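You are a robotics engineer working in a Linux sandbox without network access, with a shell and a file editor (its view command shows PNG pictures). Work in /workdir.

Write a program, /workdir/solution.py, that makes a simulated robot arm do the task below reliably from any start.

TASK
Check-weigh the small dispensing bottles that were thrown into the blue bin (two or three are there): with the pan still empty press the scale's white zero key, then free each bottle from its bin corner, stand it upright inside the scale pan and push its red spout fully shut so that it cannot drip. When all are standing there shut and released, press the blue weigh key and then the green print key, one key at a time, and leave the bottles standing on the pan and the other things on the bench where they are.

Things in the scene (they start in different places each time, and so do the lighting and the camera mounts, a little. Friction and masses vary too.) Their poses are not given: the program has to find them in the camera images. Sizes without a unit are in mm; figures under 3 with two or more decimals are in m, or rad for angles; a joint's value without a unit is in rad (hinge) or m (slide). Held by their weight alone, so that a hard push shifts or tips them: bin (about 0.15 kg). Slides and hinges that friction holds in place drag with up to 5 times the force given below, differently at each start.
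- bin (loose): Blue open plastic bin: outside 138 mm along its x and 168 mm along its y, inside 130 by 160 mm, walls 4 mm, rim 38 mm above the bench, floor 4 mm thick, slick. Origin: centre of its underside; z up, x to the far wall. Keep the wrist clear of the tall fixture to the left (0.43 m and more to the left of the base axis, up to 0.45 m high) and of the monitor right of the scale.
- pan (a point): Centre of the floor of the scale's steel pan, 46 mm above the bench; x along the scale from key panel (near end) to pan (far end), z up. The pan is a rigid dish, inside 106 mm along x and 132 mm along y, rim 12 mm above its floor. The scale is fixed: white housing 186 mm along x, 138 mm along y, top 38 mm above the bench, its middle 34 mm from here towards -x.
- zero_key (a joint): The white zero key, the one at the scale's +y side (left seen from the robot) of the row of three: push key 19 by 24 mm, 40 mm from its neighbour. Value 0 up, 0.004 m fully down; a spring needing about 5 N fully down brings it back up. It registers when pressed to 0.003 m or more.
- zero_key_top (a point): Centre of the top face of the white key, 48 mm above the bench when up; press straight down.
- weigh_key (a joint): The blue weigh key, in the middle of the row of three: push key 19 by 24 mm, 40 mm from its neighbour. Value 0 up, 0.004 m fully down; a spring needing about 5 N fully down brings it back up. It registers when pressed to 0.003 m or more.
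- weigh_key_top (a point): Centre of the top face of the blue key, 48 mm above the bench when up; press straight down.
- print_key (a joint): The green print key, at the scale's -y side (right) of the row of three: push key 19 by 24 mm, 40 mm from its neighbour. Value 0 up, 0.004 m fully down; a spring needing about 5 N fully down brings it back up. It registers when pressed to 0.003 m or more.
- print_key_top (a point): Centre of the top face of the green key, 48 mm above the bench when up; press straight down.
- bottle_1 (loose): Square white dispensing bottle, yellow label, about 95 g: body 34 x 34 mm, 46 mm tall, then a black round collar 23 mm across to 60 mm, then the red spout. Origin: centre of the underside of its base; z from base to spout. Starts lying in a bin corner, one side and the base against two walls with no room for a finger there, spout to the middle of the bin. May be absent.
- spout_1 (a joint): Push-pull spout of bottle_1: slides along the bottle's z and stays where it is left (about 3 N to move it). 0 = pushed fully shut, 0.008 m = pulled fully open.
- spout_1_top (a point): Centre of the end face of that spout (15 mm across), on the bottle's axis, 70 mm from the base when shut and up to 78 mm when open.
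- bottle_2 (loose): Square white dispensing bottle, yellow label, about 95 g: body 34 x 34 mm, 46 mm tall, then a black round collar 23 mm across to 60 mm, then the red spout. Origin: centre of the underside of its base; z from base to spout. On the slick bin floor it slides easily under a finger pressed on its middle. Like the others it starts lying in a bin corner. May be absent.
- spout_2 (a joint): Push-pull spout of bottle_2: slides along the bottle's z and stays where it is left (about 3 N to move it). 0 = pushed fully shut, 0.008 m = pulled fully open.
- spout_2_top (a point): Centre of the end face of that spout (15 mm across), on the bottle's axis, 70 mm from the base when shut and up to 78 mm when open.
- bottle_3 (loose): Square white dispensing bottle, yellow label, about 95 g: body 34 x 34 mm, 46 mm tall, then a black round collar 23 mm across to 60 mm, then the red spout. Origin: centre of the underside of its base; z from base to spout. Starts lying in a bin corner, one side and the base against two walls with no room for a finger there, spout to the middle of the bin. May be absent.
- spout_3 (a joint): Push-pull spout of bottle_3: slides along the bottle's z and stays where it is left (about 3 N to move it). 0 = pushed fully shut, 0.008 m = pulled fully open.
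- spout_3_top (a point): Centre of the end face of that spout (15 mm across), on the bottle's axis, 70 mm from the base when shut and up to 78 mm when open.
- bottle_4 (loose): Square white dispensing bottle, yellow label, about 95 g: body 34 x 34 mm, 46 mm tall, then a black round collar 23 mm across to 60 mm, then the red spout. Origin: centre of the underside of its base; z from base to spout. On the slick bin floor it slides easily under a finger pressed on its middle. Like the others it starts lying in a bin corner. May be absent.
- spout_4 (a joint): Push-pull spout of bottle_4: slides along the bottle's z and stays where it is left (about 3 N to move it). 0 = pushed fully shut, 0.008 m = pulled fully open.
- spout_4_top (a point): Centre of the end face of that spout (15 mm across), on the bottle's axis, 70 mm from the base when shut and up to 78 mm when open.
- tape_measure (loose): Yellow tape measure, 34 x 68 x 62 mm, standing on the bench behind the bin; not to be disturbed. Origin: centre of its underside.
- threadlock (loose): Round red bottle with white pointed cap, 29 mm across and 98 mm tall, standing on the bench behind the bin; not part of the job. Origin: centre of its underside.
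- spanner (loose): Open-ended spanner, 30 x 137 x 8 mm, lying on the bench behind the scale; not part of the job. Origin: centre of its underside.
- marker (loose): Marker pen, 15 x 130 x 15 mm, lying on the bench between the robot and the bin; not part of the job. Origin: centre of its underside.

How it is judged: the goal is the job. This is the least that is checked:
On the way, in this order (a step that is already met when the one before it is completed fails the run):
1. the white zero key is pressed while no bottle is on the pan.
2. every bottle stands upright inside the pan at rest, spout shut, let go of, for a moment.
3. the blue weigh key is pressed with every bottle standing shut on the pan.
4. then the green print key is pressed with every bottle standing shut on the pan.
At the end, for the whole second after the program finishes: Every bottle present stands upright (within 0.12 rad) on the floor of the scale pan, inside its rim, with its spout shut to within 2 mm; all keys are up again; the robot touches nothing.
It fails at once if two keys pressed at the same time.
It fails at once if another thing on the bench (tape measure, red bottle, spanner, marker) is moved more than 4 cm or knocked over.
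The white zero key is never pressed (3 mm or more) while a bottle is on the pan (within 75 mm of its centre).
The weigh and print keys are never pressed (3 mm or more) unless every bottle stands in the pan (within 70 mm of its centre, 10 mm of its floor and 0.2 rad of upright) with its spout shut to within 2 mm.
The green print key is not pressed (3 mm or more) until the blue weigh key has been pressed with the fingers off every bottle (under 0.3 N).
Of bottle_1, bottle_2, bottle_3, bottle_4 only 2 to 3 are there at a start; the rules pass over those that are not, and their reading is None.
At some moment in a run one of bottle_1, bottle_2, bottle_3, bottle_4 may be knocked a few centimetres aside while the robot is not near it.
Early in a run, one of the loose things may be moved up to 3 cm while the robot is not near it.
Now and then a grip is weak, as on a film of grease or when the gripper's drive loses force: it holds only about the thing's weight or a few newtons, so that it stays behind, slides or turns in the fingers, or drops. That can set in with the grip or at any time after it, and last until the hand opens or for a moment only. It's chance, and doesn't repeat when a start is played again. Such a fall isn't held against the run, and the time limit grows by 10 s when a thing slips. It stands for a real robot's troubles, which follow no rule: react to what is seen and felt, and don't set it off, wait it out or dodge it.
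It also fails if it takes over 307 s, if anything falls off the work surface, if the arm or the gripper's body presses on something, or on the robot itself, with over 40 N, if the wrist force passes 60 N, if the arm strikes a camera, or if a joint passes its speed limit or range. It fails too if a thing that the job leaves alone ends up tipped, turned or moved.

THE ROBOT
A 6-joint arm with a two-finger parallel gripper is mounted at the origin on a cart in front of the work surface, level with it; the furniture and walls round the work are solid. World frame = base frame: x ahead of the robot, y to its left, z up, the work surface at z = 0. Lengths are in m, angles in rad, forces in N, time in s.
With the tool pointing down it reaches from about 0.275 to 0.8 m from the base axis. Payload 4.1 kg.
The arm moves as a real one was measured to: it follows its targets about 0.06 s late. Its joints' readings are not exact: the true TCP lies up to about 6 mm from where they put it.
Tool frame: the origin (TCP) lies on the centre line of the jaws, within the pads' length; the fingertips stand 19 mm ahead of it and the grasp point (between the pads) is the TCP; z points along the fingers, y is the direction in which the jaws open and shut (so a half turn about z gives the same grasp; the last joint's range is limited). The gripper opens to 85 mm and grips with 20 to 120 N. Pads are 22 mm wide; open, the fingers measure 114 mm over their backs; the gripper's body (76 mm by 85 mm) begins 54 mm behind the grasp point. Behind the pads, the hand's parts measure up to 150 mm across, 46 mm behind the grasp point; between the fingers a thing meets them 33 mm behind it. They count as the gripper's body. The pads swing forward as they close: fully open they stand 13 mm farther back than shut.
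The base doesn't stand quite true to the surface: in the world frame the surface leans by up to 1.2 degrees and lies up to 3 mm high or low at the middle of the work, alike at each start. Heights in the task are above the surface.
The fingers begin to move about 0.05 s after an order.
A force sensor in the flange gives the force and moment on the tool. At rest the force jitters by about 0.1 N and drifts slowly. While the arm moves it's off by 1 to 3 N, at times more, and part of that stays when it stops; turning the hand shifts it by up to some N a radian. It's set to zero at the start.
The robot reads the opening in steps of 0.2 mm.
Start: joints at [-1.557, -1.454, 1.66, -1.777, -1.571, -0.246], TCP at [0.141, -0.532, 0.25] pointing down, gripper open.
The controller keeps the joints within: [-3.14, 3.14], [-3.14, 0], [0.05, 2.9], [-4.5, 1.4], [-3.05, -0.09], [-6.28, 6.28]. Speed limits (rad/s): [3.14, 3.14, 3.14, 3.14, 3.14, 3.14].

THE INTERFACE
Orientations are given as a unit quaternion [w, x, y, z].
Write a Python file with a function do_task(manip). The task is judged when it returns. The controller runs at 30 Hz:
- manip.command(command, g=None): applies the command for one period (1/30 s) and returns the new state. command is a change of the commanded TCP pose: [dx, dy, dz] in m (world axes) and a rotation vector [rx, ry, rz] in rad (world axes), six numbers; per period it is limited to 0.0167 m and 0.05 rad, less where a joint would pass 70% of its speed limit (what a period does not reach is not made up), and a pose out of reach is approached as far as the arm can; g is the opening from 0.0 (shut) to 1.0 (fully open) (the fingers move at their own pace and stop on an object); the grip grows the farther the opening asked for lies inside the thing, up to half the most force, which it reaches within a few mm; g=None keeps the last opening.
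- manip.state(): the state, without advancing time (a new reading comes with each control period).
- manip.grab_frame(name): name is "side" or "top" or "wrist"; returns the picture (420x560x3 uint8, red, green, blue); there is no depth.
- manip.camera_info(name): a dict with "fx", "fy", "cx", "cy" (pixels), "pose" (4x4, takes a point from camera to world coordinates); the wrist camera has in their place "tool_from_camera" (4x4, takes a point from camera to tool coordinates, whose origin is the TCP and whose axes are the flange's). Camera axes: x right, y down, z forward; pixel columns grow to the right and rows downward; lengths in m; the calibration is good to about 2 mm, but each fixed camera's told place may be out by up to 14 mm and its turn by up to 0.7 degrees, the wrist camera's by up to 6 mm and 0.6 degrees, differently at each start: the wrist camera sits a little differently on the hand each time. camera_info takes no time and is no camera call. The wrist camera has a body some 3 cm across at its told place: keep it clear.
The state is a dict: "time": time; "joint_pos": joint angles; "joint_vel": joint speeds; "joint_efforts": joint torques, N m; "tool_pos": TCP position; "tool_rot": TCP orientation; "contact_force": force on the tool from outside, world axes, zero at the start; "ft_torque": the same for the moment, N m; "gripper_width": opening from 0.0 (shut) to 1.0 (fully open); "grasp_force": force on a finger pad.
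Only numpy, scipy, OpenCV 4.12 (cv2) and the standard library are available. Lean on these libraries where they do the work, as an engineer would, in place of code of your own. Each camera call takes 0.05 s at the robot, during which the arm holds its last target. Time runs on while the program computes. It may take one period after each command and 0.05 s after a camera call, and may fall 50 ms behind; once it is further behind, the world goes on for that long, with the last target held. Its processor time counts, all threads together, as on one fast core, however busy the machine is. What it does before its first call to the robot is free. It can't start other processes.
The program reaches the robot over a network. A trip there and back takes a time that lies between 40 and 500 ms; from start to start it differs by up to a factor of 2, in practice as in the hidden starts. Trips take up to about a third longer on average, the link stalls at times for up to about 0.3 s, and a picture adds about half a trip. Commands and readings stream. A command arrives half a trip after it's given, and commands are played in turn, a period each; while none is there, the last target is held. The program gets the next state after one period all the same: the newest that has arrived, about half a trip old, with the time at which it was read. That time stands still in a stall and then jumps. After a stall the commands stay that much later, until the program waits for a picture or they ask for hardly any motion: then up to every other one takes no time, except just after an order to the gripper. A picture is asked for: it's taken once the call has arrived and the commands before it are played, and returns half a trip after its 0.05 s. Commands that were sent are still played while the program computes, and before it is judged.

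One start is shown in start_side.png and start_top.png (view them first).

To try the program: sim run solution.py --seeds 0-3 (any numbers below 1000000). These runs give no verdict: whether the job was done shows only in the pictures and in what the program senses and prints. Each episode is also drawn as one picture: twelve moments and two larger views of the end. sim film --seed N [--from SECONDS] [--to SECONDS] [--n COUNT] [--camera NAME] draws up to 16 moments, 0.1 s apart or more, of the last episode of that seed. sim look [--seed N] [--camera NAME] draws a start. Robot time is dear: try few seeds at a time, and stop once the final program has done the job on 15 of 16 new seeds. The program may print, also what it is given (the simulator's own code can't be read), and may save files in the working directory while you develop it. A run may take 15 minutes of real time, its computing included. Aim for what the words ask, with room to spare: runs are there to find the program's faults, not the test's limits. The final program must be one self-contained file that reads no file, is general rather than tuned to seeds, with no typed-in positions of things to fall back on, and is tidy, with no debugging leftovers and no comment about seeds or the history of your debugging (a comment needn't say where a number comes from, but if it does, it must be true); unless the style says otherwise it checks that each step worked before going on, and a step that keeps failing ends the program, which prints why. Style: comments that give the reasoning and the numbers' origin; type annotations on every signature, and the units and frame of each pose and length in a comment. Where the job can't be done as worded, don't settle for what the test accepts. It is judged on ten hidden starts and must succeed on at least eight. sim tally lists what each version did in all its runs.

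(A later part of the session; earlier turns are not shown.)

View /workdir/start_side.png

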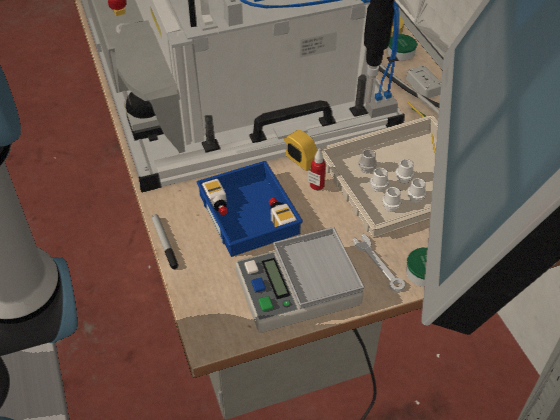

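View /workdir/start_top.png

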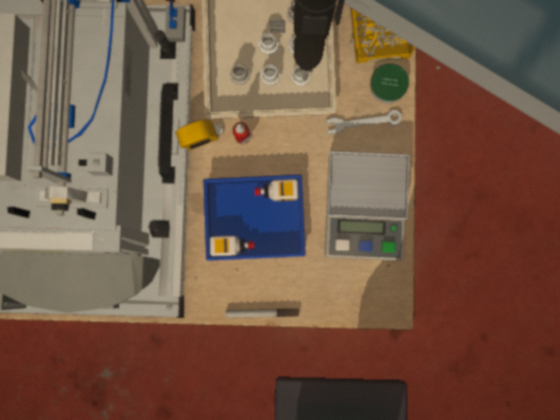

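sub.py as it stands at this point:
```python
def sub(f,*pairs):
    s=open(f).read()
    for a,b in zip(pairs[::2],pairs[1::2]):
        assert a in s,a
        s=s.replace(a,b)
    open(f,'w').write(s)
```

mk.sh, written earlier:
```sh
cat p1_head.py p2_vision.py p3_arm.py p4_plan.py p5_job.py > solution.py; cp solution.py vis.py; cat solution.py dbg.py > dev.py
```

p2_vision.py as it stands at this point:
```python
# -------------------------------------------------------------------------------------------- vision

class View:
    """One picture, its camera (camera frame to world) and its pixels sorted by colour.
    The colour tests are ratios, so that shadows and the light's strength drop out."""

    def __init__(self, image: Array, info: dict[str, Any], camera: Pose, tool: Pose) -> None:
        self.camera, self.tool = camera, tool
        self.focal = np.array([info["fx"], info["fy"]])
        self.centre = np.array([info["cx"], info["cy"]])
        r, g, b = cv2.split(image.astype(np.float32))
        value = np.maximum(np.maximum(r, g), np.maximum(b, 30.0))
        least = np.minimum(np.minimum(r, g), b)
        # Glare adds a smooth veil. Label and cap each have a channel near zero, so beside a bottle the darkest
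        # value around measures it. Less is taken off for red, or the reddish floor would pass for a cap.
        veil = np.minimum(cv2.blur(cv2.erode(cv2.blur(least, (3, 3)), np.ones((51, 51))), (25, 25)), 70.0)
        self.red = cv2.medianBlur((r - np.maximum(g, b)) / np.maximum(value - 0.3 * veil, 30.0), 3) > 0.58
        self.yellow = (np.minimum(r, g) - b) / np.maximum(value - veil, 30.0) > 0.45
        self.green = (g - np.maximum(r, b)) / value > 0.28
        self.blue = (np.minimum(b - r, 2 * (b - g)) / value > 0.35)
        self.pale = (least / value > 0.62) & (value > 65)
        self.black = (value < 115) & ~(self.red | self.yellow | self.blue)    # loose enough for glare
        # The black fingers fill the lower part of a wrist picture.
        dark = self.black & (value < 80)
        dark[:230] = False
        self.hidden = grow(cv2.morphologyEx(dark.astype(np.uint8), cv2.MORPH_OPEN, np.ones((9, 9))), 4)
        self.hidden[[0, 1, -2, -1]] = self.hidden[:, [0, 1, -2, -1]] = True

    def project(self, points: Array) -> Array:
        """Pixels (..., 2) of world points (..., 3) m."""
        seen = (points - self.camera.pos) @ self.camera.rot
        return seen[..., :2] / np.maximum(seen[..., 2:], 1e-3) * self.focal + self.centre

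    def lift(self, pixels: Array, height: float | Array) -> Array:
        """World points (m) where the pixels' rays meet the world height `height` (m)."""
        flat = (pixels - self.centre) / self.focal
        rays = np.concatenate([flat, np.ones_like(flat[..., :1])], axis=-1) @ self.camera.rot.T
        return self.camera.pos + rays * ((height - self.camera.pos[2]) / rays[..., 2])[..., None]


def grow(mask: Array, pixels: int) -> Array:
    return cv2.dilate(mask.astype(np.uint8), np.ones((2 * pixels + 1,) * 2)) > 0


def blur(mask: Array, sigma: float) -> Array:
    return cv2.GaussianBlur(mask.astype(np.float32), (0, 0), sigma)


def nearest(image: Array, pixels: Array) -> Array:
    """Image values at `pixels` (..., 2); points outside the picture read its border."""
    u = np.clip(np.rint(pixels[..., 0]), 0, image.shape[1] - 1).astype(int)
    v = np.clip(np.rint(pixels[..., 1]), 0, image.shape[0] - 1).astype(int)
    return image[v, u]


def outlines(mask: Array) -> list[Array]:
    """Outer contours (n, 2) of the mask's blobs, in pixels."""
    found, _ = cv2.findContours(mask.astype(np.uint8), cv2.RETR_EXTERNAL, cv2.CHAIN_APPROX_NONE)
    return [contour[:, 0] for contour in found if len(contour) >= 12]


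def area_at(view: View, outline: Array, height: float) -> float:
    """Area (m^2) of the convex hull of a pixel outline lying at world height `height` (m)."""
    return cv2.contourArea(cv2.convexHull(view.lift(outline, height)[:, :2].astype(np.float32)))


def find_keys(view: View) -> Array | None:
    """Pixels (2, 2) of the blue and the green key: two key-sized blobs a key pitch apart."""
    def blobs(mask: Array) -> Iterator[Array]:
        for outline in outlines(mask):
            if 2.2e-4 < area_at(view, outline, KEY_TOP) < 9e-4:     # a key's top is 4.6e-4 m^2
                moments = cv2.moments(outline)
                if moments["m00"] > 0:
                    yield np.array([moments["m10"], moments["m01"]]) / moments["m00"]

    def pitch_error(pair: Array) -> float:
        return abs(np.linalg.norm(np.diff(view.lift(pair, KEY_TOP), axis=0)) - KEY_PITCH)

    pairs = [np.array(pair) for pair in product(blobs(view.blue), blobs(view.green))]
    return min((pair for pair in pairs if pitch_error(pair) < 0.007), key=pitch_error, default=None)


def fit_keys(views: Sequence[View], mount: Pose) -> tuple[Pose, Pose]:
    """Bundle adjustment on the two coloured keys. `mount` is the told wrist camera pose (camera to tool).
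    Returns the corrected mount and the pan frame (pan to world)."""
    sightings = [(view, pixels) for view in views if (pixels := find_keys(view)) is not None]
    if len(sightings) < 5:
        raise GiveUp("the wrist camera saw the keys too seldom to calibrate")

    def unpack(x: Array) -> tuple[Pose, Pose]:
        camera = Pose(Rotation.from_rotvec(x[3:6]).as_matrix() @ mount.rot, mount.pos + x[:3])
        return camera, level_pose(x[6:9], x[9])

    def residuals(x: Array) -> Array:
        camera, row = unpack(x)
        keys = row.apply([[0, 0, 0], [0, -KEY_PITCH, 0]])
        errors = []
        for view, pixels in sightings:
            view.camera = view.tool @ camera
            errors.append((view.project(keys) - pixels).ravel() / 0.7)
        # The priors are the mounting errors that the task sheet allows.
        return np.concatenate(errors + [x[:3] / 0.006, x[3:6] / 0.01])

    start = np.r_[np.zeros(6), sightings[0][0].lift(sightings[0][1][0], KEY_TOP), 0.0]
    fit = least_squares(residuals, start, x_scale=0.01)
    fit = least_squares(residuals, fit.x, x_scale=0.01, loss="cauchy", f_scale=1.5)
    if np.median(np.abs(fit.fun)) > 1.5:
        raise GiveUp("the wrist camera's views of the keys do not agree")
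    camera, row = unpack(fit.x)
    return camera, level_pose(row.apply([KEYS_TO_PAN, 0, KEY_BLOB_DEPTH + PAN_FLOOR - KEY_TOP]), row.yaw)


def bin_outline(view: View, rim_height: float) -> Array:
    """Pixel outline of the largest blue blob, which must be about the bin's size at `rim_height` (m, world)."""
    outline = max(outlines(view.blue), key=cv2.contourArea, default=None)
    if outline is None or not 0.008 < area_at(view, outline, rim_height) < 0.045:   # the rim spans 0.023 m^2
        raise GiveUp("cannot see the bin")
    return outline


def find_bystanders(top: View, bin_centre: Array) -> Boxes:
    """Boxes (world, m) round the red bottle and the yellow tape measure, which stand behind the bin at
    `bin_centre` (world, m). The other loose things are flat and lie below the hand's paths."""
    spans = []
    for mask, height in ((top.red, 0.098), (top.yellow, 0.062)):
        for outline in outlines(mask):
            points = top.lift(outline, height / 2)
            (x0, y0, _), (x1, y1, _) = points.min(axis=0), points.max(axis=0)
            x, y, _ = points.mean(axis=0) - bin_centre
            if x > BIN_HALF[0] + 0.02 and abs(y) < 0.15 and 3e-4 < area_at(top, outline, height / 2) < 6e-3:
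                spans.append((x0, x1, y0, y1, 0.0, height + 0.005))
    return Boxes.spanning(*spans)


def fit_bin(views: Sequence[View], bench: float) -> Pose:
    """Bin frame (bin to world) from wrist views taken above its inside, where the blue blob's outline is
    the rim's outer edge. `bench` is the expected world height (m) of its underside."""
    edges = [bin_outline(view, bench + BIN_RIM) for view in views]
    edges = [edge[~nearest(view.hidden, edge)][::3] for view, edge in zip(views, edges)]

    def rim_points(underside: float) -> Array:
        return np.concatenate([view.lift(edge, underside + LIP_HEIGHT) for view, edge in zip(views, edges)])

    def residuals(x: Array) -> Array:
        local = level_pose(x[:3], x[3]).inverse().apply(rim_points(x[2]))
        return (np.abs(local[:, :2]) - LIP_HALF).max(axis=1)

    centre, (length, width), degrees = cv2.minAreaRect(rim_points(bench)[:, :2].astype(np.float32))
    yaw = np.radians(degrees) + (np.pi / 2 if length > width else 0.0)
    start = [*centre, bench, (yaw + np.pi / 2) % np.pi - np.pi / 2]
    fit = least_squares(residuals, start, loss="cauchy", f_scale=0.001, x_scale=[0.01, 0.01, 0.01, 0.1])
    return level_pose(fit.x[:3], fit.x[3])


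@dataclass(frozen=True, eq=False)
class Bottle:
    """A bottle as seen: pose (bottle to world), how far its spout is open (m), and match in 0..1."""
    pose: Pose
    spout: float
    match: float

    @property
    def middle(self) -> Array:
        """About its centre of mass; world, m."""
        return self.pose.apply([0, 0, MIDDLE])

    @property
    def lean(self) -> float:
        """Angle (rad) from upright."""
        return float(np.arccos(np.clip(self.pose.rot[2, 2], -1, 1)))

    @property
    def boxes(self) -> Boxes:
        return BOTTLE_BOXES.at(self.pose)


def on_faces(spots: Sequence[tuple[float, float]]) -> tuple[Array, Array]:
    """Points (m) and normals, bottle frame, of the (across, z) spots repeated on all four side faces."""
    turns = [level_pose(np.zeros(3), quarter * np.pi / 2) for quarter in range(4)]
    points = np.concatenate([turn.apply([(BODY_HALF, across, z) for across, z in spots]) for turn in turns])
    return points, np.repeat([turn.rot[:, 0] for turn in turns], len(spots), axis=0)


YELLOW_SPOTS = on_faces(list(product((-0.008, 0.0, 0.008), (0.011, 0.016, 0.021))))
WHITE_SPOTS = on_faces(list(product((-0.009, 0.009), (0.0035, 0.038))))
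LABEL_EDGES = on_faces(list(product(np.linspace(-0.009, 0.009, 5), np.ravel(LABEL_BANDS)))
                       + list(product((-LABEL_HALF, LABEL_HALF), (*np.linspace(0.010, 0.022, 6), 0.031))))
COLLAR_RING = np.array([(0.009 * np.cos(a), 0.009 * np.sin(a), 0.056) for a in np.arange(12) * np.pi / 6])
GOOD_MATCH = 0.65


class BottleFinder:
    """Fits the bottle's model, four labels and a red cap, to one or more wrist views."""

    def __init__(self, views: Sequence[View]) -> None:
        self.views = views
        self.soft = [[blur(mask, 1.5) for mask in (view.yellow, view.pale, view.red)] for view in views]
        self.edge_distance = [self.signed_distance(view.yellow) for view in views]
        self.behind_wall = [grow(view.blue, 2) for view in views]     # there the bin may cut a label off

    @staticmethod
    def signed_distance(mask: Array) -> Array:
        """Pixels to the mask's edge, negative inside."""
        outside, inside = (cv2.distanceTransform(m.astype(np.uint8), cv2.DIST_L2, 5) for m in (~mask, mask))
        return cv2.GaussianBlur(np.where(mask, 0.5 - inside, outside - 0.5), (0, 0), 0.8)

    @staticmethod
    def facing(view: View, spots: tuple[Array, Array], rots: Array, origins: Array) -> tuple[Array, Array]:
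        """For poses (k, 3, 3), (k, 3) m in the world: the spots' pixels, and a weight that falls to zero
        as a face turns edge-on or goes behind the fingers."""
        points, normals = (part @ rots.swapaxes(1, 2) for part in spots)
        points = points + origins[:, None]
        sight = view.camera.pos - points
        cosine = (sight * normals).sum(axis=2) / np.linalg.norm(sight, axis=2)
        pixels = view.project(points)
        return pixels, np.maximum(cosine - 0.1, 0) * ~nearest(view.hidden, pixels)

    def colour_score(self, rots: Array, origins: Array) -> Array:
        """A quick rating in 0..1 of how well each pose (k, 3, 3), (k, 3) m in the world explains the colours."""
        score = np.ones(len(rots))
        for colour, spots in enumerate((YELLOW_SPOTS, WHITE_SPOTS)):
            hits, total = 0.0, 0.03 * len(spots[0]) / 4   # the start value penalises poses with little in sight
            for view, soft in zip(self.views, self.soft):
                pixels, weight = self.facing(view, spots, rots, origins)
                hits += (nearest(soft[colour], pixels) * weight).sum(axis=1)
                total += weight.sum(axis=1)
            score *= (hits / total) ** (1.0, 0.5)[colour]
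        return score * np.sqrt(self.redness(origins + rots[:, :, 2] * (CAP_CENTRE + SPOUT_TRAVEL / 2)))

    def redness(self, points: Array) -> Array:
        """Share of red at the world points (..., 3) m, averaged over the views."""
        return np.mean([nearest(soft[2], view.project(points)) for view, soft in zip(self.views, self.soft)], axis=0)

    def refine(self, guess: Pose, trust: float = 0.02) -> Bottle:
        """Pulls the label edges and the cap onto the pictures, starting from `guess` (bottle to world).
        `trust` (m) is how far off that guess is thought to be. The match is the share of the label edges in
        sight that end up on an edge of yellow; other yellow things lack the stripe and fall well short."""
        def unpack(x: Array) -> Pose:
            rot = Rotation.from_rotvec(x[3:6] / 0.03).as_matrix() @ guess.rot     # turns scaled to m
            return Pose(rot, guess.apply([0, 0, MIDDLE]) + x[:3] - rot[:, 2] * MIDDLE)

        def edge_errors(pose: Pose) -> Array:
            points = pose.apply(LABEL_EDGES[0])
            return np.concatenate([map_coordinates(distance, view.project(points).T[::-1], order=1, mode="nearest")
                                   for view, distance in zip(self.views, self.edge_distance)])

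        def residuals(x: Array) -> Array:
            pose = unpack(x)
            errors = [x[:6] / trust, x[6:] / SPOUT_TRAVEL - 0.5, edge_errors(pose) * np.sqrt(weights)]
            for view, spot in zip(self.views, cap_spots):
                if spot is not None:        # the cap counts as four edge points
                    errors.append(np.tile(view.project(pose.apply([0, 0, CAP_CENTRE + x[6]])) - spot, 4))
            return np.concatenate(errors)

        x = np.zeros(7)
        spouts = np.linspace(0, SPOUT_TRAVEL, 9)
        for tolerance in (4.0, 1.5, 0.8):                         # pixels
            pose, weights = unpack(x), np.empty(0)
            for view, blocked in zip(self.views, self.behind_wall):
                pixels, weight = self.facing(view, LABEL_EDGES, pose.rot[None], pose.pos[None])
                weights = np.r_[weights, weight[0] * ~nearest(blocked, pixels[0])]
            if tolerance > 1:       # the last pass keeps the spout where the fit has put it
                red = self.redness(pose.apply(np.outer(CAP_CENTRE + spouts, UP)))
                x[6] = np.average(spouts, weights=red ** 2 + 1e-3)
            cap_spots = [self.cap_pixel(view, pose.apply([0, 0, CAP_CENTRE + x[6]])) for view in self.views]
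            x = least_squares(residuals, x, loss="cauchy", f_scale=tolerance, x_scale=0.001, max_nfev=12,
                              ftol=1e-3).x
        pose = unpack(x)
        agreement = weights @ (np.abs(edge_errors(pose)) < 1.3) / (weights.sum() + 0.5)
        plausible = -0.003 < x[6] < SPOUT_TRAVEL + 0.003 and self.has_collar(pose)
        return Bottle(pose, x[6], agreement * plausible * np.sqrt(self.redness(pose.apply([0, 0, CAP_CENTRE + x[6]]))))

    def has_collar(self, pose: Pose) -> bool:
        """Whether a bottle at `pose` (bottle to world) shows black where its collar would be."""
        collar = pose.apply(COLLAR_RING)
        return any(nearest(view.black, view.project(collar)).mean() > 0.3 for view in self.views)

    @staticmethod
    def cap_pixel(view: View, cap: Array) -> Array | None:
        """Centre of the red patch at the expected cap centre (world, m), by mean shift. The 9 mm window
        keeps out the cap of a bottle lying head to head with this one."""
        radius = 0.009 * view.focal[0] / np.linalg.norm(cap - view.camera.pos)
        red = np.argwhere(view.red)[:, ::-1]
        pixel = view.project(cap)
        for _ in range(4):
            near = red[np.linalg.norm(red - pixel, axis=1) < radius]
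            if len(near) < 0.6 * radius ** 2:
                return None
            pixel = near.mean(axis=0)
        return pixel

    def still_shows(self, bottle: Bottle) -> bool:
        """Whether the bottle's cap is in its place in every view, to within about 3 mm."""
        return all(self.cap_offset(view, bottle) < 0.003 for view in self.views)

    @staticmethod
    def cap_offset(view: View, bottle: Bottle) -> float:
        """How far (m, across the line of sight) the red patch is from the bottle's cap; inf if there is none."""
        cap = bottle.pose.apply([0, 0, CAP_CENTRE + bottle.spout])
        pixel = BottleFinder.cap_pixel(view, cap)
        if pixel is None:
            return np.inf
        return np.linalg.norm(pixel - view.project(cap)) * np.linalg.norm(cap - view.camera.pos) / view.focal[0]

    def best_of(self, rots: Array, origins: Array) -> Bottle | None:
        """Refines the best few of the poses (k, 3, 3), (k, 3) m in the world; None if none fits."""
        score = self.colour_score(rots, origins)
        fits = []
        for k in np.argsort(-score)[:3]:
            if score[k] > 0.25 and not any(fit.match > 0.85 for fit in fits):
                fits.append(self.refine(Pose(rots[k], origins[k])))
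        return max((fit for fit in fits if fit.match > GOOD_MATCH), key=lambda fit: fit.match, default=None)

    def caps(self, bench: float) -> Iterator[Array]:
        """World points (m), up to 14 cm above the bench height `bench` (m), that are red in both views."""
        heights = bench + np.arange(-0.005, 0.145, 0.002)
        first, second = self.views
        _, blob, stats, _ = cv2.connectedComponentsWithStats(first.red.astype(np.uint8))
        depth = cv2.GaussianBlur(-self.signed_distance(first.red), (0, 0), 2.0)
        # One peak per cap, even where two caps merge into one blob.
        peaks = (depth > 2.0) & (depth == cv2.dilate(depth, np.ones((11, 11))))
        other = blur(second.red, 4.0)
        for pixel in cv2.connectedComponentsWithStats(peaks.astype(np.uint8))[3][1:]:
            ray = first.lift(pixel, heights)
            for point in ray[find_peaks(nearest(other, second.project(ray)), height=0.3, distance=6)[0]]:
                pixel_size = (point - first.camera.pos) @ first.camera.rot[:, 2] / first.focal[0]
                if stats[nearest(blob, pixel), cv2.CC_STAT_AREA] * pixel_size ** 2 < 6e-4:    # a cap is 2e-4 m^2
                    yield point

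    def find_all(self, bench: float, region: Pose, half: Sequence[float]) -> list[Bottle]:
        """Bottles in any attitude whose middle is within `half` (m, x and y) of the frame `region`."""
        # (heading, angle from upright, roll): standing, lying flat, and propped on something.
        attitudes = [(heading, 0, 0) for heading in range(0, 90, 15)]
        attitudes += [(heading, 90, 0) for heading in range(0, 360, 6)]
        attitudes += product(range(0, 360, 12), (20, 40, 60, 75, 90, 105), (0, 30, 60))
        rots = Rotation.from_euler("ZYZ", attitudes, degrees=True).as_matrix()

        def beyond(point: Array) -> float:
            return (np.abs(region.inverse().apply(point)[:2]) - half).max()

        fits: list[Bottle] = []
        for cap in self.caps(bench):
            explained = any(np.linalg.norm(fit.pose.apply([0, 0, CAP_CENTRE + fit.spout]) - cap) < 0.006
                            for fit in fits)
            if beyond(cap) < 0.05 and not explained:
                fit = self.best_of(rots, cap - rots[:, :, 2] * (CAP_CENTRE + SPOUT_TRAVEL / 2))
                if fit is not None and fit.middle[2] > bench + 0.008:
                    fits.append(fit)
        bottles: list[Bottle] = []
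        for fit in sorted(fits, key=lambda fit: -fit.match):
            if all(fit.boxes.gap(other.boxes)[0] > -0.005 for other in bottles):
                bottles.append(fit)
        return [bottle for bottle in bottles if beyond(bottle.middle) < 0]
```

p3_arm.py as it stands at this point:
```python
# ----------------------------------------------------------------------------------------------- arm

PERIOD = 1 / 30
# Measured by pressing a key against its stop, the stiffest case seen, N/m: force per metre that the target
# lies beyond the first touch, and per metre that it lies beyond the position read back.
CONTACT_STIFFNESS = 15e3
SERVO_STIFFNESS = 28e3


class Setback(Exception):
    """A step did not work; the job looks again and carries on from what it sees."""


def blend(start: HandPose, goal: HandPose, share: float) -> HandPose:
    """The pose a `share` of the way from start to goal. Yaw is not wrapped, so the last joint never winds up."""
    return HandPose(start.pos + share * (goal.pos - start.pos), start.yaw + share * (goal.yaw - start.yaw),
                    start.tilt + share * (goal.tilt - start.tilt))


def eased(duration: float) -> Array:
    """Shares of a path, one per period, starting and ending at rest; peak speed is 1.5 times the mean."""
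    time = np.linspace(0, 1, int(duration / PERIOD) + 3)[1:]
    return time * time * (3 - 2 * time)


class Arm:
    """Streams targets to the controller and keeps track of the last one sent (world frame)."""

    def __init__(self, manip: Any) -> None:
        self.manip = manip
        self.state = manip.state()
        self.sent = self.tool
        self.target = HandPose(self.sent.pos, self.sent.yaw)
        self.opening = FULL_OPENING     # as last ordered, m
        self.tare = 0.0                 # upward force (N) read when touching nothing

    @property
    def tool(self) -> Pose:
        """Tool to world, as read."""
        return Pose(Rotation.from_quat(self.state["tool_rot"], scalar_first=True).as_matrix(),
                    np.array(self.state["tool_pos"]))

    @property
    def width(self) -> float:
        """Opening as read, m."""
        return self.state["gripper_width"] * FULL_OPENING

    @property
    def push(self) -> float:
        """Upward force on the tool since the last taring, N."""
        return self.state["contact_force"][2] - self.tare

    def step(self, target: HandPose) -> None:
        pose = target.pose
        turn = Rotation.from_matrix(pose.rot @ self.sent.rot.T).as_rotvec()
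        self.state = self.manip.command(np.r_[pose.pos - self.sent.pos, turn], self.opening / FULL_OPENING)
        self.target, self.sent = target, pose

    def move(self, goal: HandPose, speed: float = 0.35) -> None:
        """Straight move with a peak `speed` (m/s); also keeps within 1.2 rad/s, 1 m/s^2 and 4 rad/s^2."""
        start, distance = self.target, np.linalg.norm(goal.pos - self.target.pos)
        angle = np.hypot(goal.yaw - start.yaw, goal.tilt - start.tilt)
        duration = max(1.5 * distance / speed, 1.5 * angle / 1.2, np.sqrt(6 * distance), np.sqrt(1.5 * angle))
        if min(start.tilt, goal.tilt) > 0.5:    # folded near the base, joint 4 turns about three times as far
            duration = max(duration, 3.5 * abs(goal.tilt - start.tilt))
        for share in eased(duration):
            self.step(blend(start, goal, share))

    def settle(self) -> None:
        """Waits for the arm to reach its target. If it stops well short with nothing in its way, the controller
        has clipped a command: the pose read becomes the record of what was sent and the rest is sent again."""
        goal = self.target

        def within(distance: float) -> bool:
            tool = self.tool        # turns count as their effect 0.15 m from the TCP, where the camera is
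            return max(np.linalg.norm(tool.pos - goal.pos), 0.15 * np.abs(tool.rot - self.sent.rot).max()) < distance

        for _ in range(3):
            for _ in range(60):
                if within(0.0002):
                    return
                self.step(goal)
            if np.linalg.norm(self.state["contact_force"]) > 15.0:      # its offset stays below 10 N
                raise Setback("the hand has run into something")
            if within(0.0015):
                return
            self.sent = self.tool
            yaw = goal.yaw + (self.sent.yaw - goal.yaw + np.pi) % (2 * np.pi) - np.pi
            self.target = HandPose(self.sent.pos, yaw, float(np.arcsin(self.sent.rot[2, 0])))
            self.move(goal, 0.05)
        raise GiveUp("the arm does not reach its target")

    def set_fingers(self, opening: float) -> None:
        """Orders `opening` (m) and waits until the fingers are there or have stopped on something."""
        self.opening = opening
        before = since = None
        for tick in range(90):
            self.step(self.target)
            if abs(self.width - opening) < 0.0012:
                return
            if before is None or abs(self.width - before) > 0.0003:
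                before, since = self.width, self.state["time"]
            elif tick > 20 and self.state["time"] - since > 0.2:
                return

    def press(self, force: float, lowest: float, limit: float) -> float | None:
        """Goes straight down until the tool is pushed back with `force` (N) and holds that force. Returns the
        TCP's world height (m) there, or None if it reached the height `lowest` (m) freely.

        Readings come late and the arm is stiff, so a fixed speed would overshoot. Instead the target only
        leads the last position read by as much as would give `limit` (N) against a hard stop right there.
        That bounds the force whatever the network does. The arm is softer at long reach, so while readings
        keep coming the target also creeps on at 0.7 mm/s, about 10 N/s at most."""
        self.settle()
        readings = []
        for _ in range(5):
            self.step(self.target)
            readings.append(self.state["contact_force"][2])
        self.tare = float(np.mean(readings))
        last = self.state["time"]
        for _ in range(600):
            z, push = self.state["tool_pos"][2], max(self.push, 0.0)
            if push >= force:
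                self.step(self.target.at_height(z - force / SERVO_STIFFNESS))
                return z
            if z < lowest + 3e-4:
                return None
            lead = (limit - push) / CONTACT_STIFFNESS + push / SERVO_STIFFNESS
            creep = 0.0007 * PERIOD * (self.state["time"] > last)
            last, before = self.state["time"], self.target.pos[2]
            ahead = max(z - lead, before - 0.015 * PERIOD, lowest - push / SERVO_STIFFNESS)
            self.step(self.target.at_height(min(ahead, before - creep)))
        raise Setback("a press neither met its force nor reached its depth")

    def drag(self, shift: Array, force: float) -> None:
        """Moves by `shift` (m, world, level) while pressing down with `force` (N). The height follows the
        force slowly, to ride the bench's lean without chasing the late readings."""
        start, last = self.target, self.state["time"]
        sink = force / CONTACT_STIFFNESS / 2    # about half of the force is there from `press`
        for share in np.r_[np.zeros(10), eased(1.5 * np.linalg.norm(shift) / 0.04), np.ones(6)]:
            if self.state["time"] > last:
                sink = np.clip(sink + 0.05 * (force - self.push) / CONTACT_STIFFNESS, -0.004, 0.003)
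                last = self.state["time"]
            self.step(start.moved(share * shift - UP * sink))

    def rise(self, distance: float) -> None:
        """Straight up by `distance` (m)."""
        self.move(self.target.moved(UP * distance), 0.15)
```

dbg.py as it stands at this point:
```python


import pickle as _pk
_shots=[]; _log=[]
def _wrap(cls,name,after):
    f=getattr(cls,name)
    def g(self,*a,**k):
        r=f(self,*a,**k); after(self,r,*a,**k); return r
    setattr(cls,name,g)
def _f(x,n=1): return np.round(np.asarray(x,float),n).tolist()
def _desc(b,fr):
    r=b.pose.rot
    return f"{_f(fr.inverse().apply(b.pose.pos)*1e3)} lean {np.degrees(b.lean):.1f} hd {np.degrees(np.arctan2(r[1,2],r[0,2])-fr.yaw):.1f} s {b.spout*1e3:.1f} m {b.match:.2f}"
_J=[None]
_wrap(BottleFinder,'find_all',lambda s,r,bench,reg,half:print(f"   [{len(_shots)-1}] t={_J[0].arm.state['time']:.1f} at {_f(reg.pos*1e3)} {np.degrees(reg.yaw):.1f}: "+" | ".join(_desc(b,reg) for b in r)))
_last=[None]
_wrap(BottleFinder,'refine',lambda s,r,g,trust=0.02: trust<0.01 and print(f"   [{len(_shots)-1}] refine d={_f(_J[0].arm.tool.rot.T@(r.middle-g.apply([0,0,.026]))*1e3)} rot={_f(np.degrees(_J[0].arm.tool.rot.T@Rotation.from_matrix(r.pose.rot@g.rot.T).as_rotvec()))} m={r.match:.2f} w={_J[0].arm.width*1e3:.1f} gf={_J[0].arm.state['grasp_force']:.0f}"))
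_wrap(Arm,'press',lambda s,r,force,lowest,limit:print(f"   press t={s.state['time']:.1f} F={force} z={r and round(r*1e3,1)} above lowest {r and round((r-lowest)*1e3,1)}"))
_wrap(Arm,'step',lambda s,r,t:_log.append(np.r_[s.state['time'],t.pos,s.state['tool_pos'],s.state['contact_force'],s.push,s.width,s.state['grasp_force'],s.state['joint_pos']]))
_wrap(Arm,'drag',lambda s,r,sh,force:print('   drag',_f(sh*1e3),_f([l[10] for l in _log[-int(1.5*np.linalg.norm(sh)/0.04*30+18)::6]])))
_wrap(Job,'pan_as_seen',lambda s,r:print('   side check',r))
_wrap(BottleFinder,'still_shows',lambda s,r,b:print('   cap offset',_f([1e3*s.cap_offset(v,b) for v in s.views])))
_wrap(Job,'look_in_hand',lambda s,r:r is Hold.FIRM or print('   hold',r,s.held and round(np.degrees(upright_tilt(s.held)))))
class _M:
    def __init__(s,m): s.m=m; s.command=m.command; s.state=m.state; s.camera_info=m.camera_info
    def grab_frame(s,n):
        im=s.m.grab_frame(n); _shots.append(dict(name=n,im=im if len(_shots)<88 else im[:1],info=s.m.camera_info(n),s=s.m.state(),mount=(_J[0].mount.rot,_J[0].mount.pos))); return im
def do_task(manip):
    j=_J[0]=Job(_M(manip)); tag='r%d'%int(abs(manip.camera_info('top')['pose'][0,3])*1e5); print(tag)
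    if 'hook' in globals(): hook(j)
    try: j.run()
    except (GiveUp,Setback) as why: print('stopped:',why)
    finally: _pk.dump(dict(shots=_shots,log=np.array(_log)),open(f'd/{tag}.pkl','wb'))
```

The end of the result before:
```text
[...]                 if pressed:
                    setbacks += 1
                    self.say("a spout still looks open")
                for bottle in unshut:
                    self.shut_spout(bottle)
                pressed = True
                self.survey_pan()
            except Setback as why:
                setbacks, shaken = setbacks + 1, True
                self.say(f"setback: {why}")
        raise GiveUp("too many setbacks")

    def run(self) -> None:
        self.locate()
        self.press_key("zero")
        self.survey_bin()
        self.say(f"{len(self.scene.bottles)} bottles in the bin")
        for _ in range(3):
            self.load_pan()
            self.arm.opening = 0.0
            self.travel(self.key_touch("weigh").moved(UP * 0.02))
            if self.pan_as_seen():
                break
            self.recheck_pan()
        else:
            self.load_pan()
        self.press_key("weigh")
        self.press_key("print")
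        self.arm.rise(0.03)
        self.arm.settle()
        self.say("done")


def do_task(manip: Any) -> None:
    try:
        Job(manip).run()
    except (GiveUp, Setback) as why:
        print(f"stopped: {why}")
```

```bash
cd /workdir; python3 - <<'E'
from sub import sub
sub('p2_vision.py',"""            (x0, y0, _), (x1, y1, _) = points.min(axis=0), points.max(axis=0)
            x, y, _ = points.mean(axis=0) - bin_centre
            if x > BIN_HALF[0] + 0.02 and abs(y) < 0.15 and 3e-4 < area_at(top, outline, height / 2) < 6e-3:
""","""            (x0, y0, _), (x1, y1, _) = points.min(axis=0), points.max(axis=0)
            x, y, _ = points.mean(axis=0) - bin_centre
            compact = all(0.018 < size < 0.11 for size in (x1 - x0, y1 - y0))     # unlike shadows on the wood
            if compact and x > BIN_HALF[0] + 0.03 and abs(y) < 0.15:
""")
sub('p3_arm.py',"""        duration = max(1.5 * distance / speed, 1.5 * angle / 1.2, np.sqrt(6 * distance), np.sqrt(1.5 * angle))
        if min(start.tilt, goal.tilt) > 0.5:    # folded near the base, joint 4 turns about three times as far
            duration = max(duration, 3.5 * abs(goal.tilt - start.tilt))
""","""        # A steep tilt folds the arm near its base, where joint 4 turns about three times as far as the hand.
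        folding = abs(max(goal.tilt, 0.4) - max(start.tilt, 0.4))
        duration = max(1.5 * distance / speed, 1.5 * angle / 1.2, np.sqrt(6 * distance), np.sqrt(1.5 * angle),
                       3.5 * folding)
""","""        before = since = None
        for tick in range(90):""","""        first = before = self.width
        since = self.state["time"]
        for _ in range(90):""",
"""            if before is None or abs(self.width - before) > 0.0003:""","""            if abs(self.width - before) > 0.0003:""",
"""            elif tick > 20 and self.state["time"] - since > 0.2:""","""            elif abs(self.width - first) > 0.002 and self.state["time"] - since > 0.25:""",
"# its offset stays below 10 N","# the sensor's own offset reaches about 9 N")
sub('dbg.py',"_wrap(BottleFinder,'still_shows'","0 and _wrap(BottleFinder,'still_shows'")
E
sh mk.sh; (cat dev.py hook.py; echo "MODES={41781:('rim',2),41451:('loose',1,25,0.415),39104:('rim',3)}") > inj.py; sim run inj.py --seeds 3,4,5 | grep -v 'side check True' | grep -v ' drag' | grep -v 'F=8.0 z=None'
```

```text
seed 3: stopped at 95.70 s: the arm or the gripper's body pressed on something with over 40 N (arm wrist2 on hanging_driver_c0) (95.7 s, 0.62 s of it while the program computed)
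  peaks (forces smoothed over 0.04 s; joint_speed as a share of its limit): {'wrist_N': 20.9, 'joint_speed': 0.53}
  printed:
    r41781
    mode ('rim', 2)
       press t=16.5 F=10.0 z=65.5 above lowest 3.4
      17.1 s  zero key pressed
       [11] t=19.3 at [506.6, 203.9, 1.4] -4.6: [46.8, -78.3, 23.1] lean 90.6 hd 90.2 s 7.4 m 0.99 | [-47.5, -78.0, 21.8] lean 90.6 hd 89.7 s 6.1 m 0.99
      19.3 s  2 bottles in the bin
      19.3 s  sliding a bottle by 30 mm
       press t=22.8 F=4.0 z=59.8 above lowest 3.5
       [13] t=28.1 at [506.6, 203.9, 1.4] -4.6: [-47.6, -77.9, 21.9] lean 90.4 hd 89.6 s 6.0 m 0.99 | [17.3, -73.2, 22.7] lean 90.2 hd 90.2 s 7.3 m 0.99
      28.1 s  gripping a bottle with the hand tilted -30 degrees
       [14] refine d=[-0.3, 0.3, -0.3] rot=[-0.4, -0.6, 0.4] m=0.97 w=46.1 gf=0
       [15] refine d=[0.2, -0.1, -0.6] rot=[-0.6, -0.5, 0.7] m=0.95 w=32.8 gf=61
       [16] refine d=[0.2, -0.1, -0.6] rot=[-0.5, -0.7, 0.8] m=0.95 w=32.8 gf=61
       [17] refine d=[0.2, -0.1, -0.6] rot=[-0.5, -0.3, 0.7] m=0.95 w=32.8 gf=61
       press t=41.5 F=4.0 z=86.1 above lowest 5.1
      42.3 s  bottle set down in the pan
       [19] t=45.3 at [589.6, 14.8, 49.1] 4.2: [23.4, -31.7, 1.3] lean 0.9 hd 151.7 s 6.2 m 0.98
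       [21] t=47.6 at [506.1, 204.4, 1.4] -5.1: [-48.2, -43.5, 21.8] lean 90.0 hd 89.7 s 6.1 m 0.99
      47.7 s  sliding a bottle by 35 mm
       press t=51.1 F=4.0 z=58.1 above lowest 2.9
       [24] t=56.6 at [506.1, 204.4, 1.5] -5.1: [-12.7, -48.4, 21.6] lean 90.1 hd 90.1 s 6.2 m 0.99
      56.8 s  gripping a bottle with the hand tilted -25 degrees
       [26] refine d=[-0.3, 0.3, -0.5] rot=[-0.8, 0.2, 0.3] m=0.94 w=46.1 gf=0
       [27] refine d=[-0.1, -0.1, -0.6] rot=[-0.4, -0.6, 0.6] m=0.88 w=32.9 gf=61
       [28] refine d=[0.0, -0.1, -0.8] rot=[-0.3, -0.8, 0.7] m=0.96 w=32.9 gf=61
       [30] refine d=[15.9, 5.7, 43.0] rot=[-0.1, 40.5, -6.6] m=0.00 w=50.9 gf=0
       hold Hold.UNSEEN 65
       press t=77.8 F=4.0 z=None above lowest None
      78.9 s  setback: the bottle could not be stood as it was held and was put back
       [32] t=82.7 at [506.1, 204.5, 1.4] -5.1: 
       [34] t=85.7 at [589.6, 14.8, 49.1] 4.2: [-26.7, 12.6, 17.3] lean 82.8 hd 94.7 s 1.3 m 0.99 | [23.3, -31.6, 1.5] lean 0.8 hd 149.6 s 6.3 m 0.98
      85.9 s  gripping a bottle with the hand tilted -30 degrees
       [36] refine d=[-0.6, 0.1, -0.7] rot=[-0.8, 6.7, 0.5] m=0.97 w=46.1 gf=0
       [37] refine d=[-0.6, -0.1, -0.7] rot=[-0.6, 6.5, 0.7] m=0.94 w=32.6 gf=62
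       hold Hold.SLIPPED 54
seed 4: ran (137.02 s, 1.21 s of it while the program computed)
  peaks (forces smoothed over 0.04 s; joint_speed as a share of its limit): {'wrist_N': 21.96, 'joint_speed': 0.51}
  printed:
    r41451
    mode ('loose', 1, 25, 0.415)
       press t=17.3 F=10.0 z=65.3 above lowest 3.6
      17.9 s  zero key pressed
       [11] t=20.2 at [553.3, 224.0, 1.6] -6.8: [-47.2, -77.7, 21.4] lean 89.6 hd 89.6 s 6.1 m 0.99 | [49.0, -78.1, 22.8] lean 90.3 hd 91.5 s 8.1 m 0.97
      20.2 s  2 bottles in the bin
      20.2 s  sliding a bottle by 30 mm
       press t=23.7 F=4.0 z=58.9 above lowest 3.7
       [13] t=29.2 at [553.2, 223.9, 1.7] -6.8: [-16.7, -72.4, 21.6] lean 89.2 hd 89.9 s 5.8 m 0.99 | [47.6, -77.8, 23.0] lean 90.1 hd 90.5 s 7.8 m 0.99
      29.2 s  gripping a bottle with the hand tilted -25 degrees
       [14] refine d=[-0.6, -0.2, -0.5] rot=[-0.5, -0.8, 0.6] m=0.97 w=46.1 gf=0
       [15] refine d=[23.9, 1.4, 50.5] rot=[15.1, 11.3, -33.4] m=0.00 w=35.2 gf=0
       hold Hold.UNSEEN 65
       press t=45.1 F=4.0 z=42.1 above lowest 13.3
      46.2 s  setback: the bottle slipped in the fingers and was put back
       [17] t=50.2 at [553.3, 224.0, 1.7] -6.8: [-14.7, -68.4, 21.8] lean 89.2 hd 72.8 s 6.0 m 0.99 | [48.0, -78.1, 22.8] lean 90.3 hd 90.7 s 8.1 m 0.99
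      50.2 s  sliding a bottle by 15 mm
       press t=53.5 F=4.0 z=59.4 above lowest 3.5
       [19] t=58.1 at [553.3, 223.9, 1.7] -6.9: [-29.1, -68.3, 21.1] lean 88.5 hd 72.9 s 5.9 m 0.99 | [47.7, -77.5, 22.7] lean 89.2 hd 90.8 s 7.5 m 0.99
      58.1 s  gripping a bottle with the hand tilted -25 degrees
       [20] refine d=[-0.6, 0.0, -0.7] rot=[-0.9, -0.2, 0.5] m=0.97 w=46.1 gf=0
      64.6 s  setback: no sound grip on the body
       [22] t=68.5 at [553.3, 224.0, 1.7] -6.8: [-29.8, -68.1, 21.2] lean 88.8 hd 72.1 s 5.8 m 0.99 | [48.4, -77.9, 22.9] lean 90.2 hd 91.1 s 7.9 m 0.98
      68.5 s  gripping a bottle with the hand tilted -25 degrees
       [23] refine d=[-0.6, 0.0, -0.6] rot=[-1.0, -0.3, 0.4] m=0.97 w=46.1 gf=0
       [24] refine d=[-0.1, -0.2, -0.8] rot=[-0.7, -0.2, 0.5] m=0.96 w=32.9 gf=60
       [25] refine d=[-0.1, -0.3, -0.9] rot=[-0.7, -0.5, 0.3] m=0.96 w=32.9 gf=60
       [26] refine d=[-0.3, -0.2, -0.6] rot=[-0.4, -0.5, 0.4] m=0.96 w=32.9 gf=60
       press t=82.3 F=4.0 z=86.0 above lowest 5.3
      83.2 s  bottle set down in the pan
       [28] t=86.7 at [580.3, 10.3, 48.7] -2.6: [22.7, -31.8, 1.8] lean 0.6 hd 149.1 s 5.1 m 0.98
       [30] t=89.2 at [553.2, 224.0, 1.7] -6.8: [47.2, -77.9, 23.1] lean 90.1 hd 90.2 s 7.8 m 0.99
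      89.4 s  sliding a bottle by 35 mm
       press t=92.9 F=4.0 z=60.4 above lowest 3.6
       [33] t=98.6 at [553.3, 223.9, 1.7] -6.9: [12.2, -77.9, 22.2] lean 89.6 hd 89.8 s 7.8 m 0.99
      98.7 s  gripping a bottle with the hand tilted -25 degrees
       [35] refine d=[-0.4, 0.1, -0.5] rot=[0.4, -0.4, 0.0] m=0.97 w=46.1 gf=0
       [36] refine d=[0.2, -0.2, -0.6] rot=[-0.6, -0.4, 0.7] m=0.96 w=32.9 gf=60
       [37] refine d=[-0.0, -0.2, -0.4] rot=[-1.0, -0.3, 0.2] m=0.96 w=32.9 gf=60
       [39] refine d=[0.3, -0.4, -1.0] rot=[0.1, -0.2, 0.6] m=0.96 w=32.9 gf=60
       press t=112.4 F=4.0 z=85.6 above lowest 4.9
     113.2 s  bottle set down in the pan
       [41] t=116.6 at [580.3, 10.3, 48.7] -2.6: [22.8, -31.8, 1.7] lean 0.6 hd 149.0 s 5.2 m 0.98 | [22.8, 32.5, 1.0] lean 0.4 hd 117.8 s 6.7 m 0.98
       press t=120.2 F=20.0 z=139.8 above lowest 4.4
     120.6 s  spout pushed shut
       press t=124.5 F=20.0 z=139.3 above lowest 4.6
     124.9 s  spout pushed shut
       [43] t=127.8 at [580.3, 10.3, 48.7] -2.6: [22.8, -31.8, 1.7] lean 0.6 hd 151.8 s -0.0 m 0.98 | [22.8, 32.4, 0.9] lean 0.5 hd 126.1 s -0.7 m 0.98
       press t=131.3 F=10.0 z=65.6 above lowest 3.9
     131.9 s  weigh key pressed
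       press t=134.5 F=10.0 z=66.0 above lowest 4.3
     135.1 s  print key pressed
     135.7 s  done
seed 5: stopped at 113.70 s: the force at the wrist passed 60 N (113.7 s, 1.16 s of it while the program computed)
  peaks (forces smoothed over 0.04 s; joint_speed as a share of its limit): {'wrist_N': 60.75, 'joint_speed': 0.51}
  printed:
    r39104
    mode ('rim', 3)
       press t=17.2 F=10.0 z=64.8 above lowest 3.7
      17.8 s  zero key pressed
       [11] t=20.1 at [541.5, 235.8, 1.6] -3.3: [47.0, 78.3, 20.7] lean 88.0 hd -90.8 s 5.9 m 0.99 | [-47.1, 78.2, 19.8] lean 88.8 hd -90.7 s 7.8 m 0.99 | [-47.8, -78.2, 21.4] lean 90.0 hd 89.2 s 5.7 m 0.99
      20.1 s  3 bottles in the bin
      20.1 s  sliding a bottle by 35 mm
       press t=23.7 F=4.0 z=58.7 above lowest 3.8
       [13] t=29.4 at [541.4, 235.7, 1.6] -3.3: [47.1, 78.7, 21.2] lean 89.0 hd -90.8 s 6.2 m 0.99 | [-47.8, 78.1, 19.0] lean 88.0 hd -90.1 s 7.6 m 0.99 | [-12.3, -78.0, 22.2] lean 90.1 hd 89.4 s 5.6 m 0.99
      29.4 s  gripping a bottle with the hand tilted -25 degrees
       [14] refine d=[-0.3, 0.2, -0.3] rot=[-0.7, -0.0, 0.0] m=0.97 w=46.1 gf=0
       [15] refine d=[0.0, -0.3, -0.3] rot=[0.0, -0.6, 0.5] m=0.96 w=32.8 gf=60
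       [16] refine d=[-0.2, -0.0, -0.1] rot=[-1.1, -0.7, 0.7] m=0.96 w=32.8 gf=60
       [17] refine d=[-0.1, -0.1, -0.3] rot=[-0.7, -0.7, 0.8] m=0.85 w=32.8 gf=60
       press t=43.0 F=4.0 z=85.5 above lowest 5.3
      43.9 s  bottle set down in the pan
       [19] t=47.2 at [541.6, 9.6, 48.1] -3.8: [23.2, -31.8, 1.5] lean 0.4 hd 127.1 s 4.3 m 0.98
       [21] t=49.6 at [541.4, 235.7, 1.6] -3.3: [46.7, 78.7, 21.1] lean 89.1 hd -90.3 s 6.2 m 0.99 | [-47.7, 78.1, 19.0] lean 88.0 hd -90.1 s 7.6 m 0.99
      49.8 s  sliding a bottle by 30 mm
       press t=55.3 F=4.0 z=59.5 above lowest 4.3
       [24] t=62.3 at [541.5, 235.8, 1.7] -3.3: [-47.3, 78.1, 19.5] lean 88.3 hd -90.5 s 7.6 m 0.99 | [17.2, 78.5, 19.8] lean 88.0 hd -90.7 s 6.0 m 0.99
       side check False
      62.5 s  a bottle on the pan seems to have moved
       [27] t=65.3 at [541.6, 9.6, 48.1] -3.8: [33.8, -48.2, 1.9] lean 0.4 hd 160.7 s 4.2 m 0.99
      65.5 s  gripping a bottle with the hand tilted -30 degrees
       [29] refine d=[-0.9, -0.7, -0.5] rot=[0.7, 0.5, -0.6] m=0.97 w=46.1 gf=0
       [30] refine d=[-0.6, -0.4, -0.8] rot=[0.3, 0.8, -0.0] m=0.95 w=32.8 gf=61
       [31] refine d=[-0.7, -0.4, -0.8] rot=[0.3, 0.3, 0.1] m=0.95 w=32.8 gf=61
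       [33] refine d=[-0.7, -0.4, -0.8] rot=[0.7, 0.2, 0.0] m=0.91 w=32.8 gf=61
       press t=80.1 F=4.0 z=85.6 above lowest 5.5
      80.9 s  bottle set down in the pan
       [35] t=84.1 at [541.6, 9.6, 48.1] -3.8: [33.9, -48.3, 1.6] lean 0.3 hd 151.2 s 4.2 m 0.99 | [22.7, 32.1, 1.4] lean 0.5 hd 120.1 s 4.6 m 0.98
       [37] t=86.8 at [541.5, 236.0, 1.6] -3.4: [-47.3, 78.0, 19.4] lean 88.5 hd -90.6 s 7.7 m 0.99
      87.0 s  sliding a bottle by 35 mm
       press t=92.3 F=4.0 z=58.0 above lowest 4.3
       [40] t=99.8 at [541.6, 236.1, 1.7] -3.4: [-12.7, 78.2, 19.9] lean 88.6 hd -90.1 s 7.7 m 0.99
     100.0 s  gripping a bottle with the hand tilted -30 degrees
       [42] refine d=[-0.7, -0.6, -0.4] rot=[-0.4, 0.8, 0.4] m=0.97 w=46.1 gf=0
       [43] refine d=[-0.4, -0.4, -0.5] rot=[0.1, 0.8, 0.4] m=0.95 w=32.8 gf=61
       [44] refine d=[-0.5, -0.5, -0.7] rot=[0.8, -0.1, 0.6] m=0.95 w=32.8 gf=61
       [46] refine d=[-20.6, -2.9, 10.9] rot=[-13.1, 31.4, 19.4] m=0.00 w=50.9 gf=0
       hold Hold.UNSEEN 60
seed 3 drawn, picture: /workdir/pics/film_20_3.png
seed 4 drawn, picture: /workdir/pics/film_20_4.png
seed 5 drawn, picture: /workdir/pics/film_20_5.png
3 run
```

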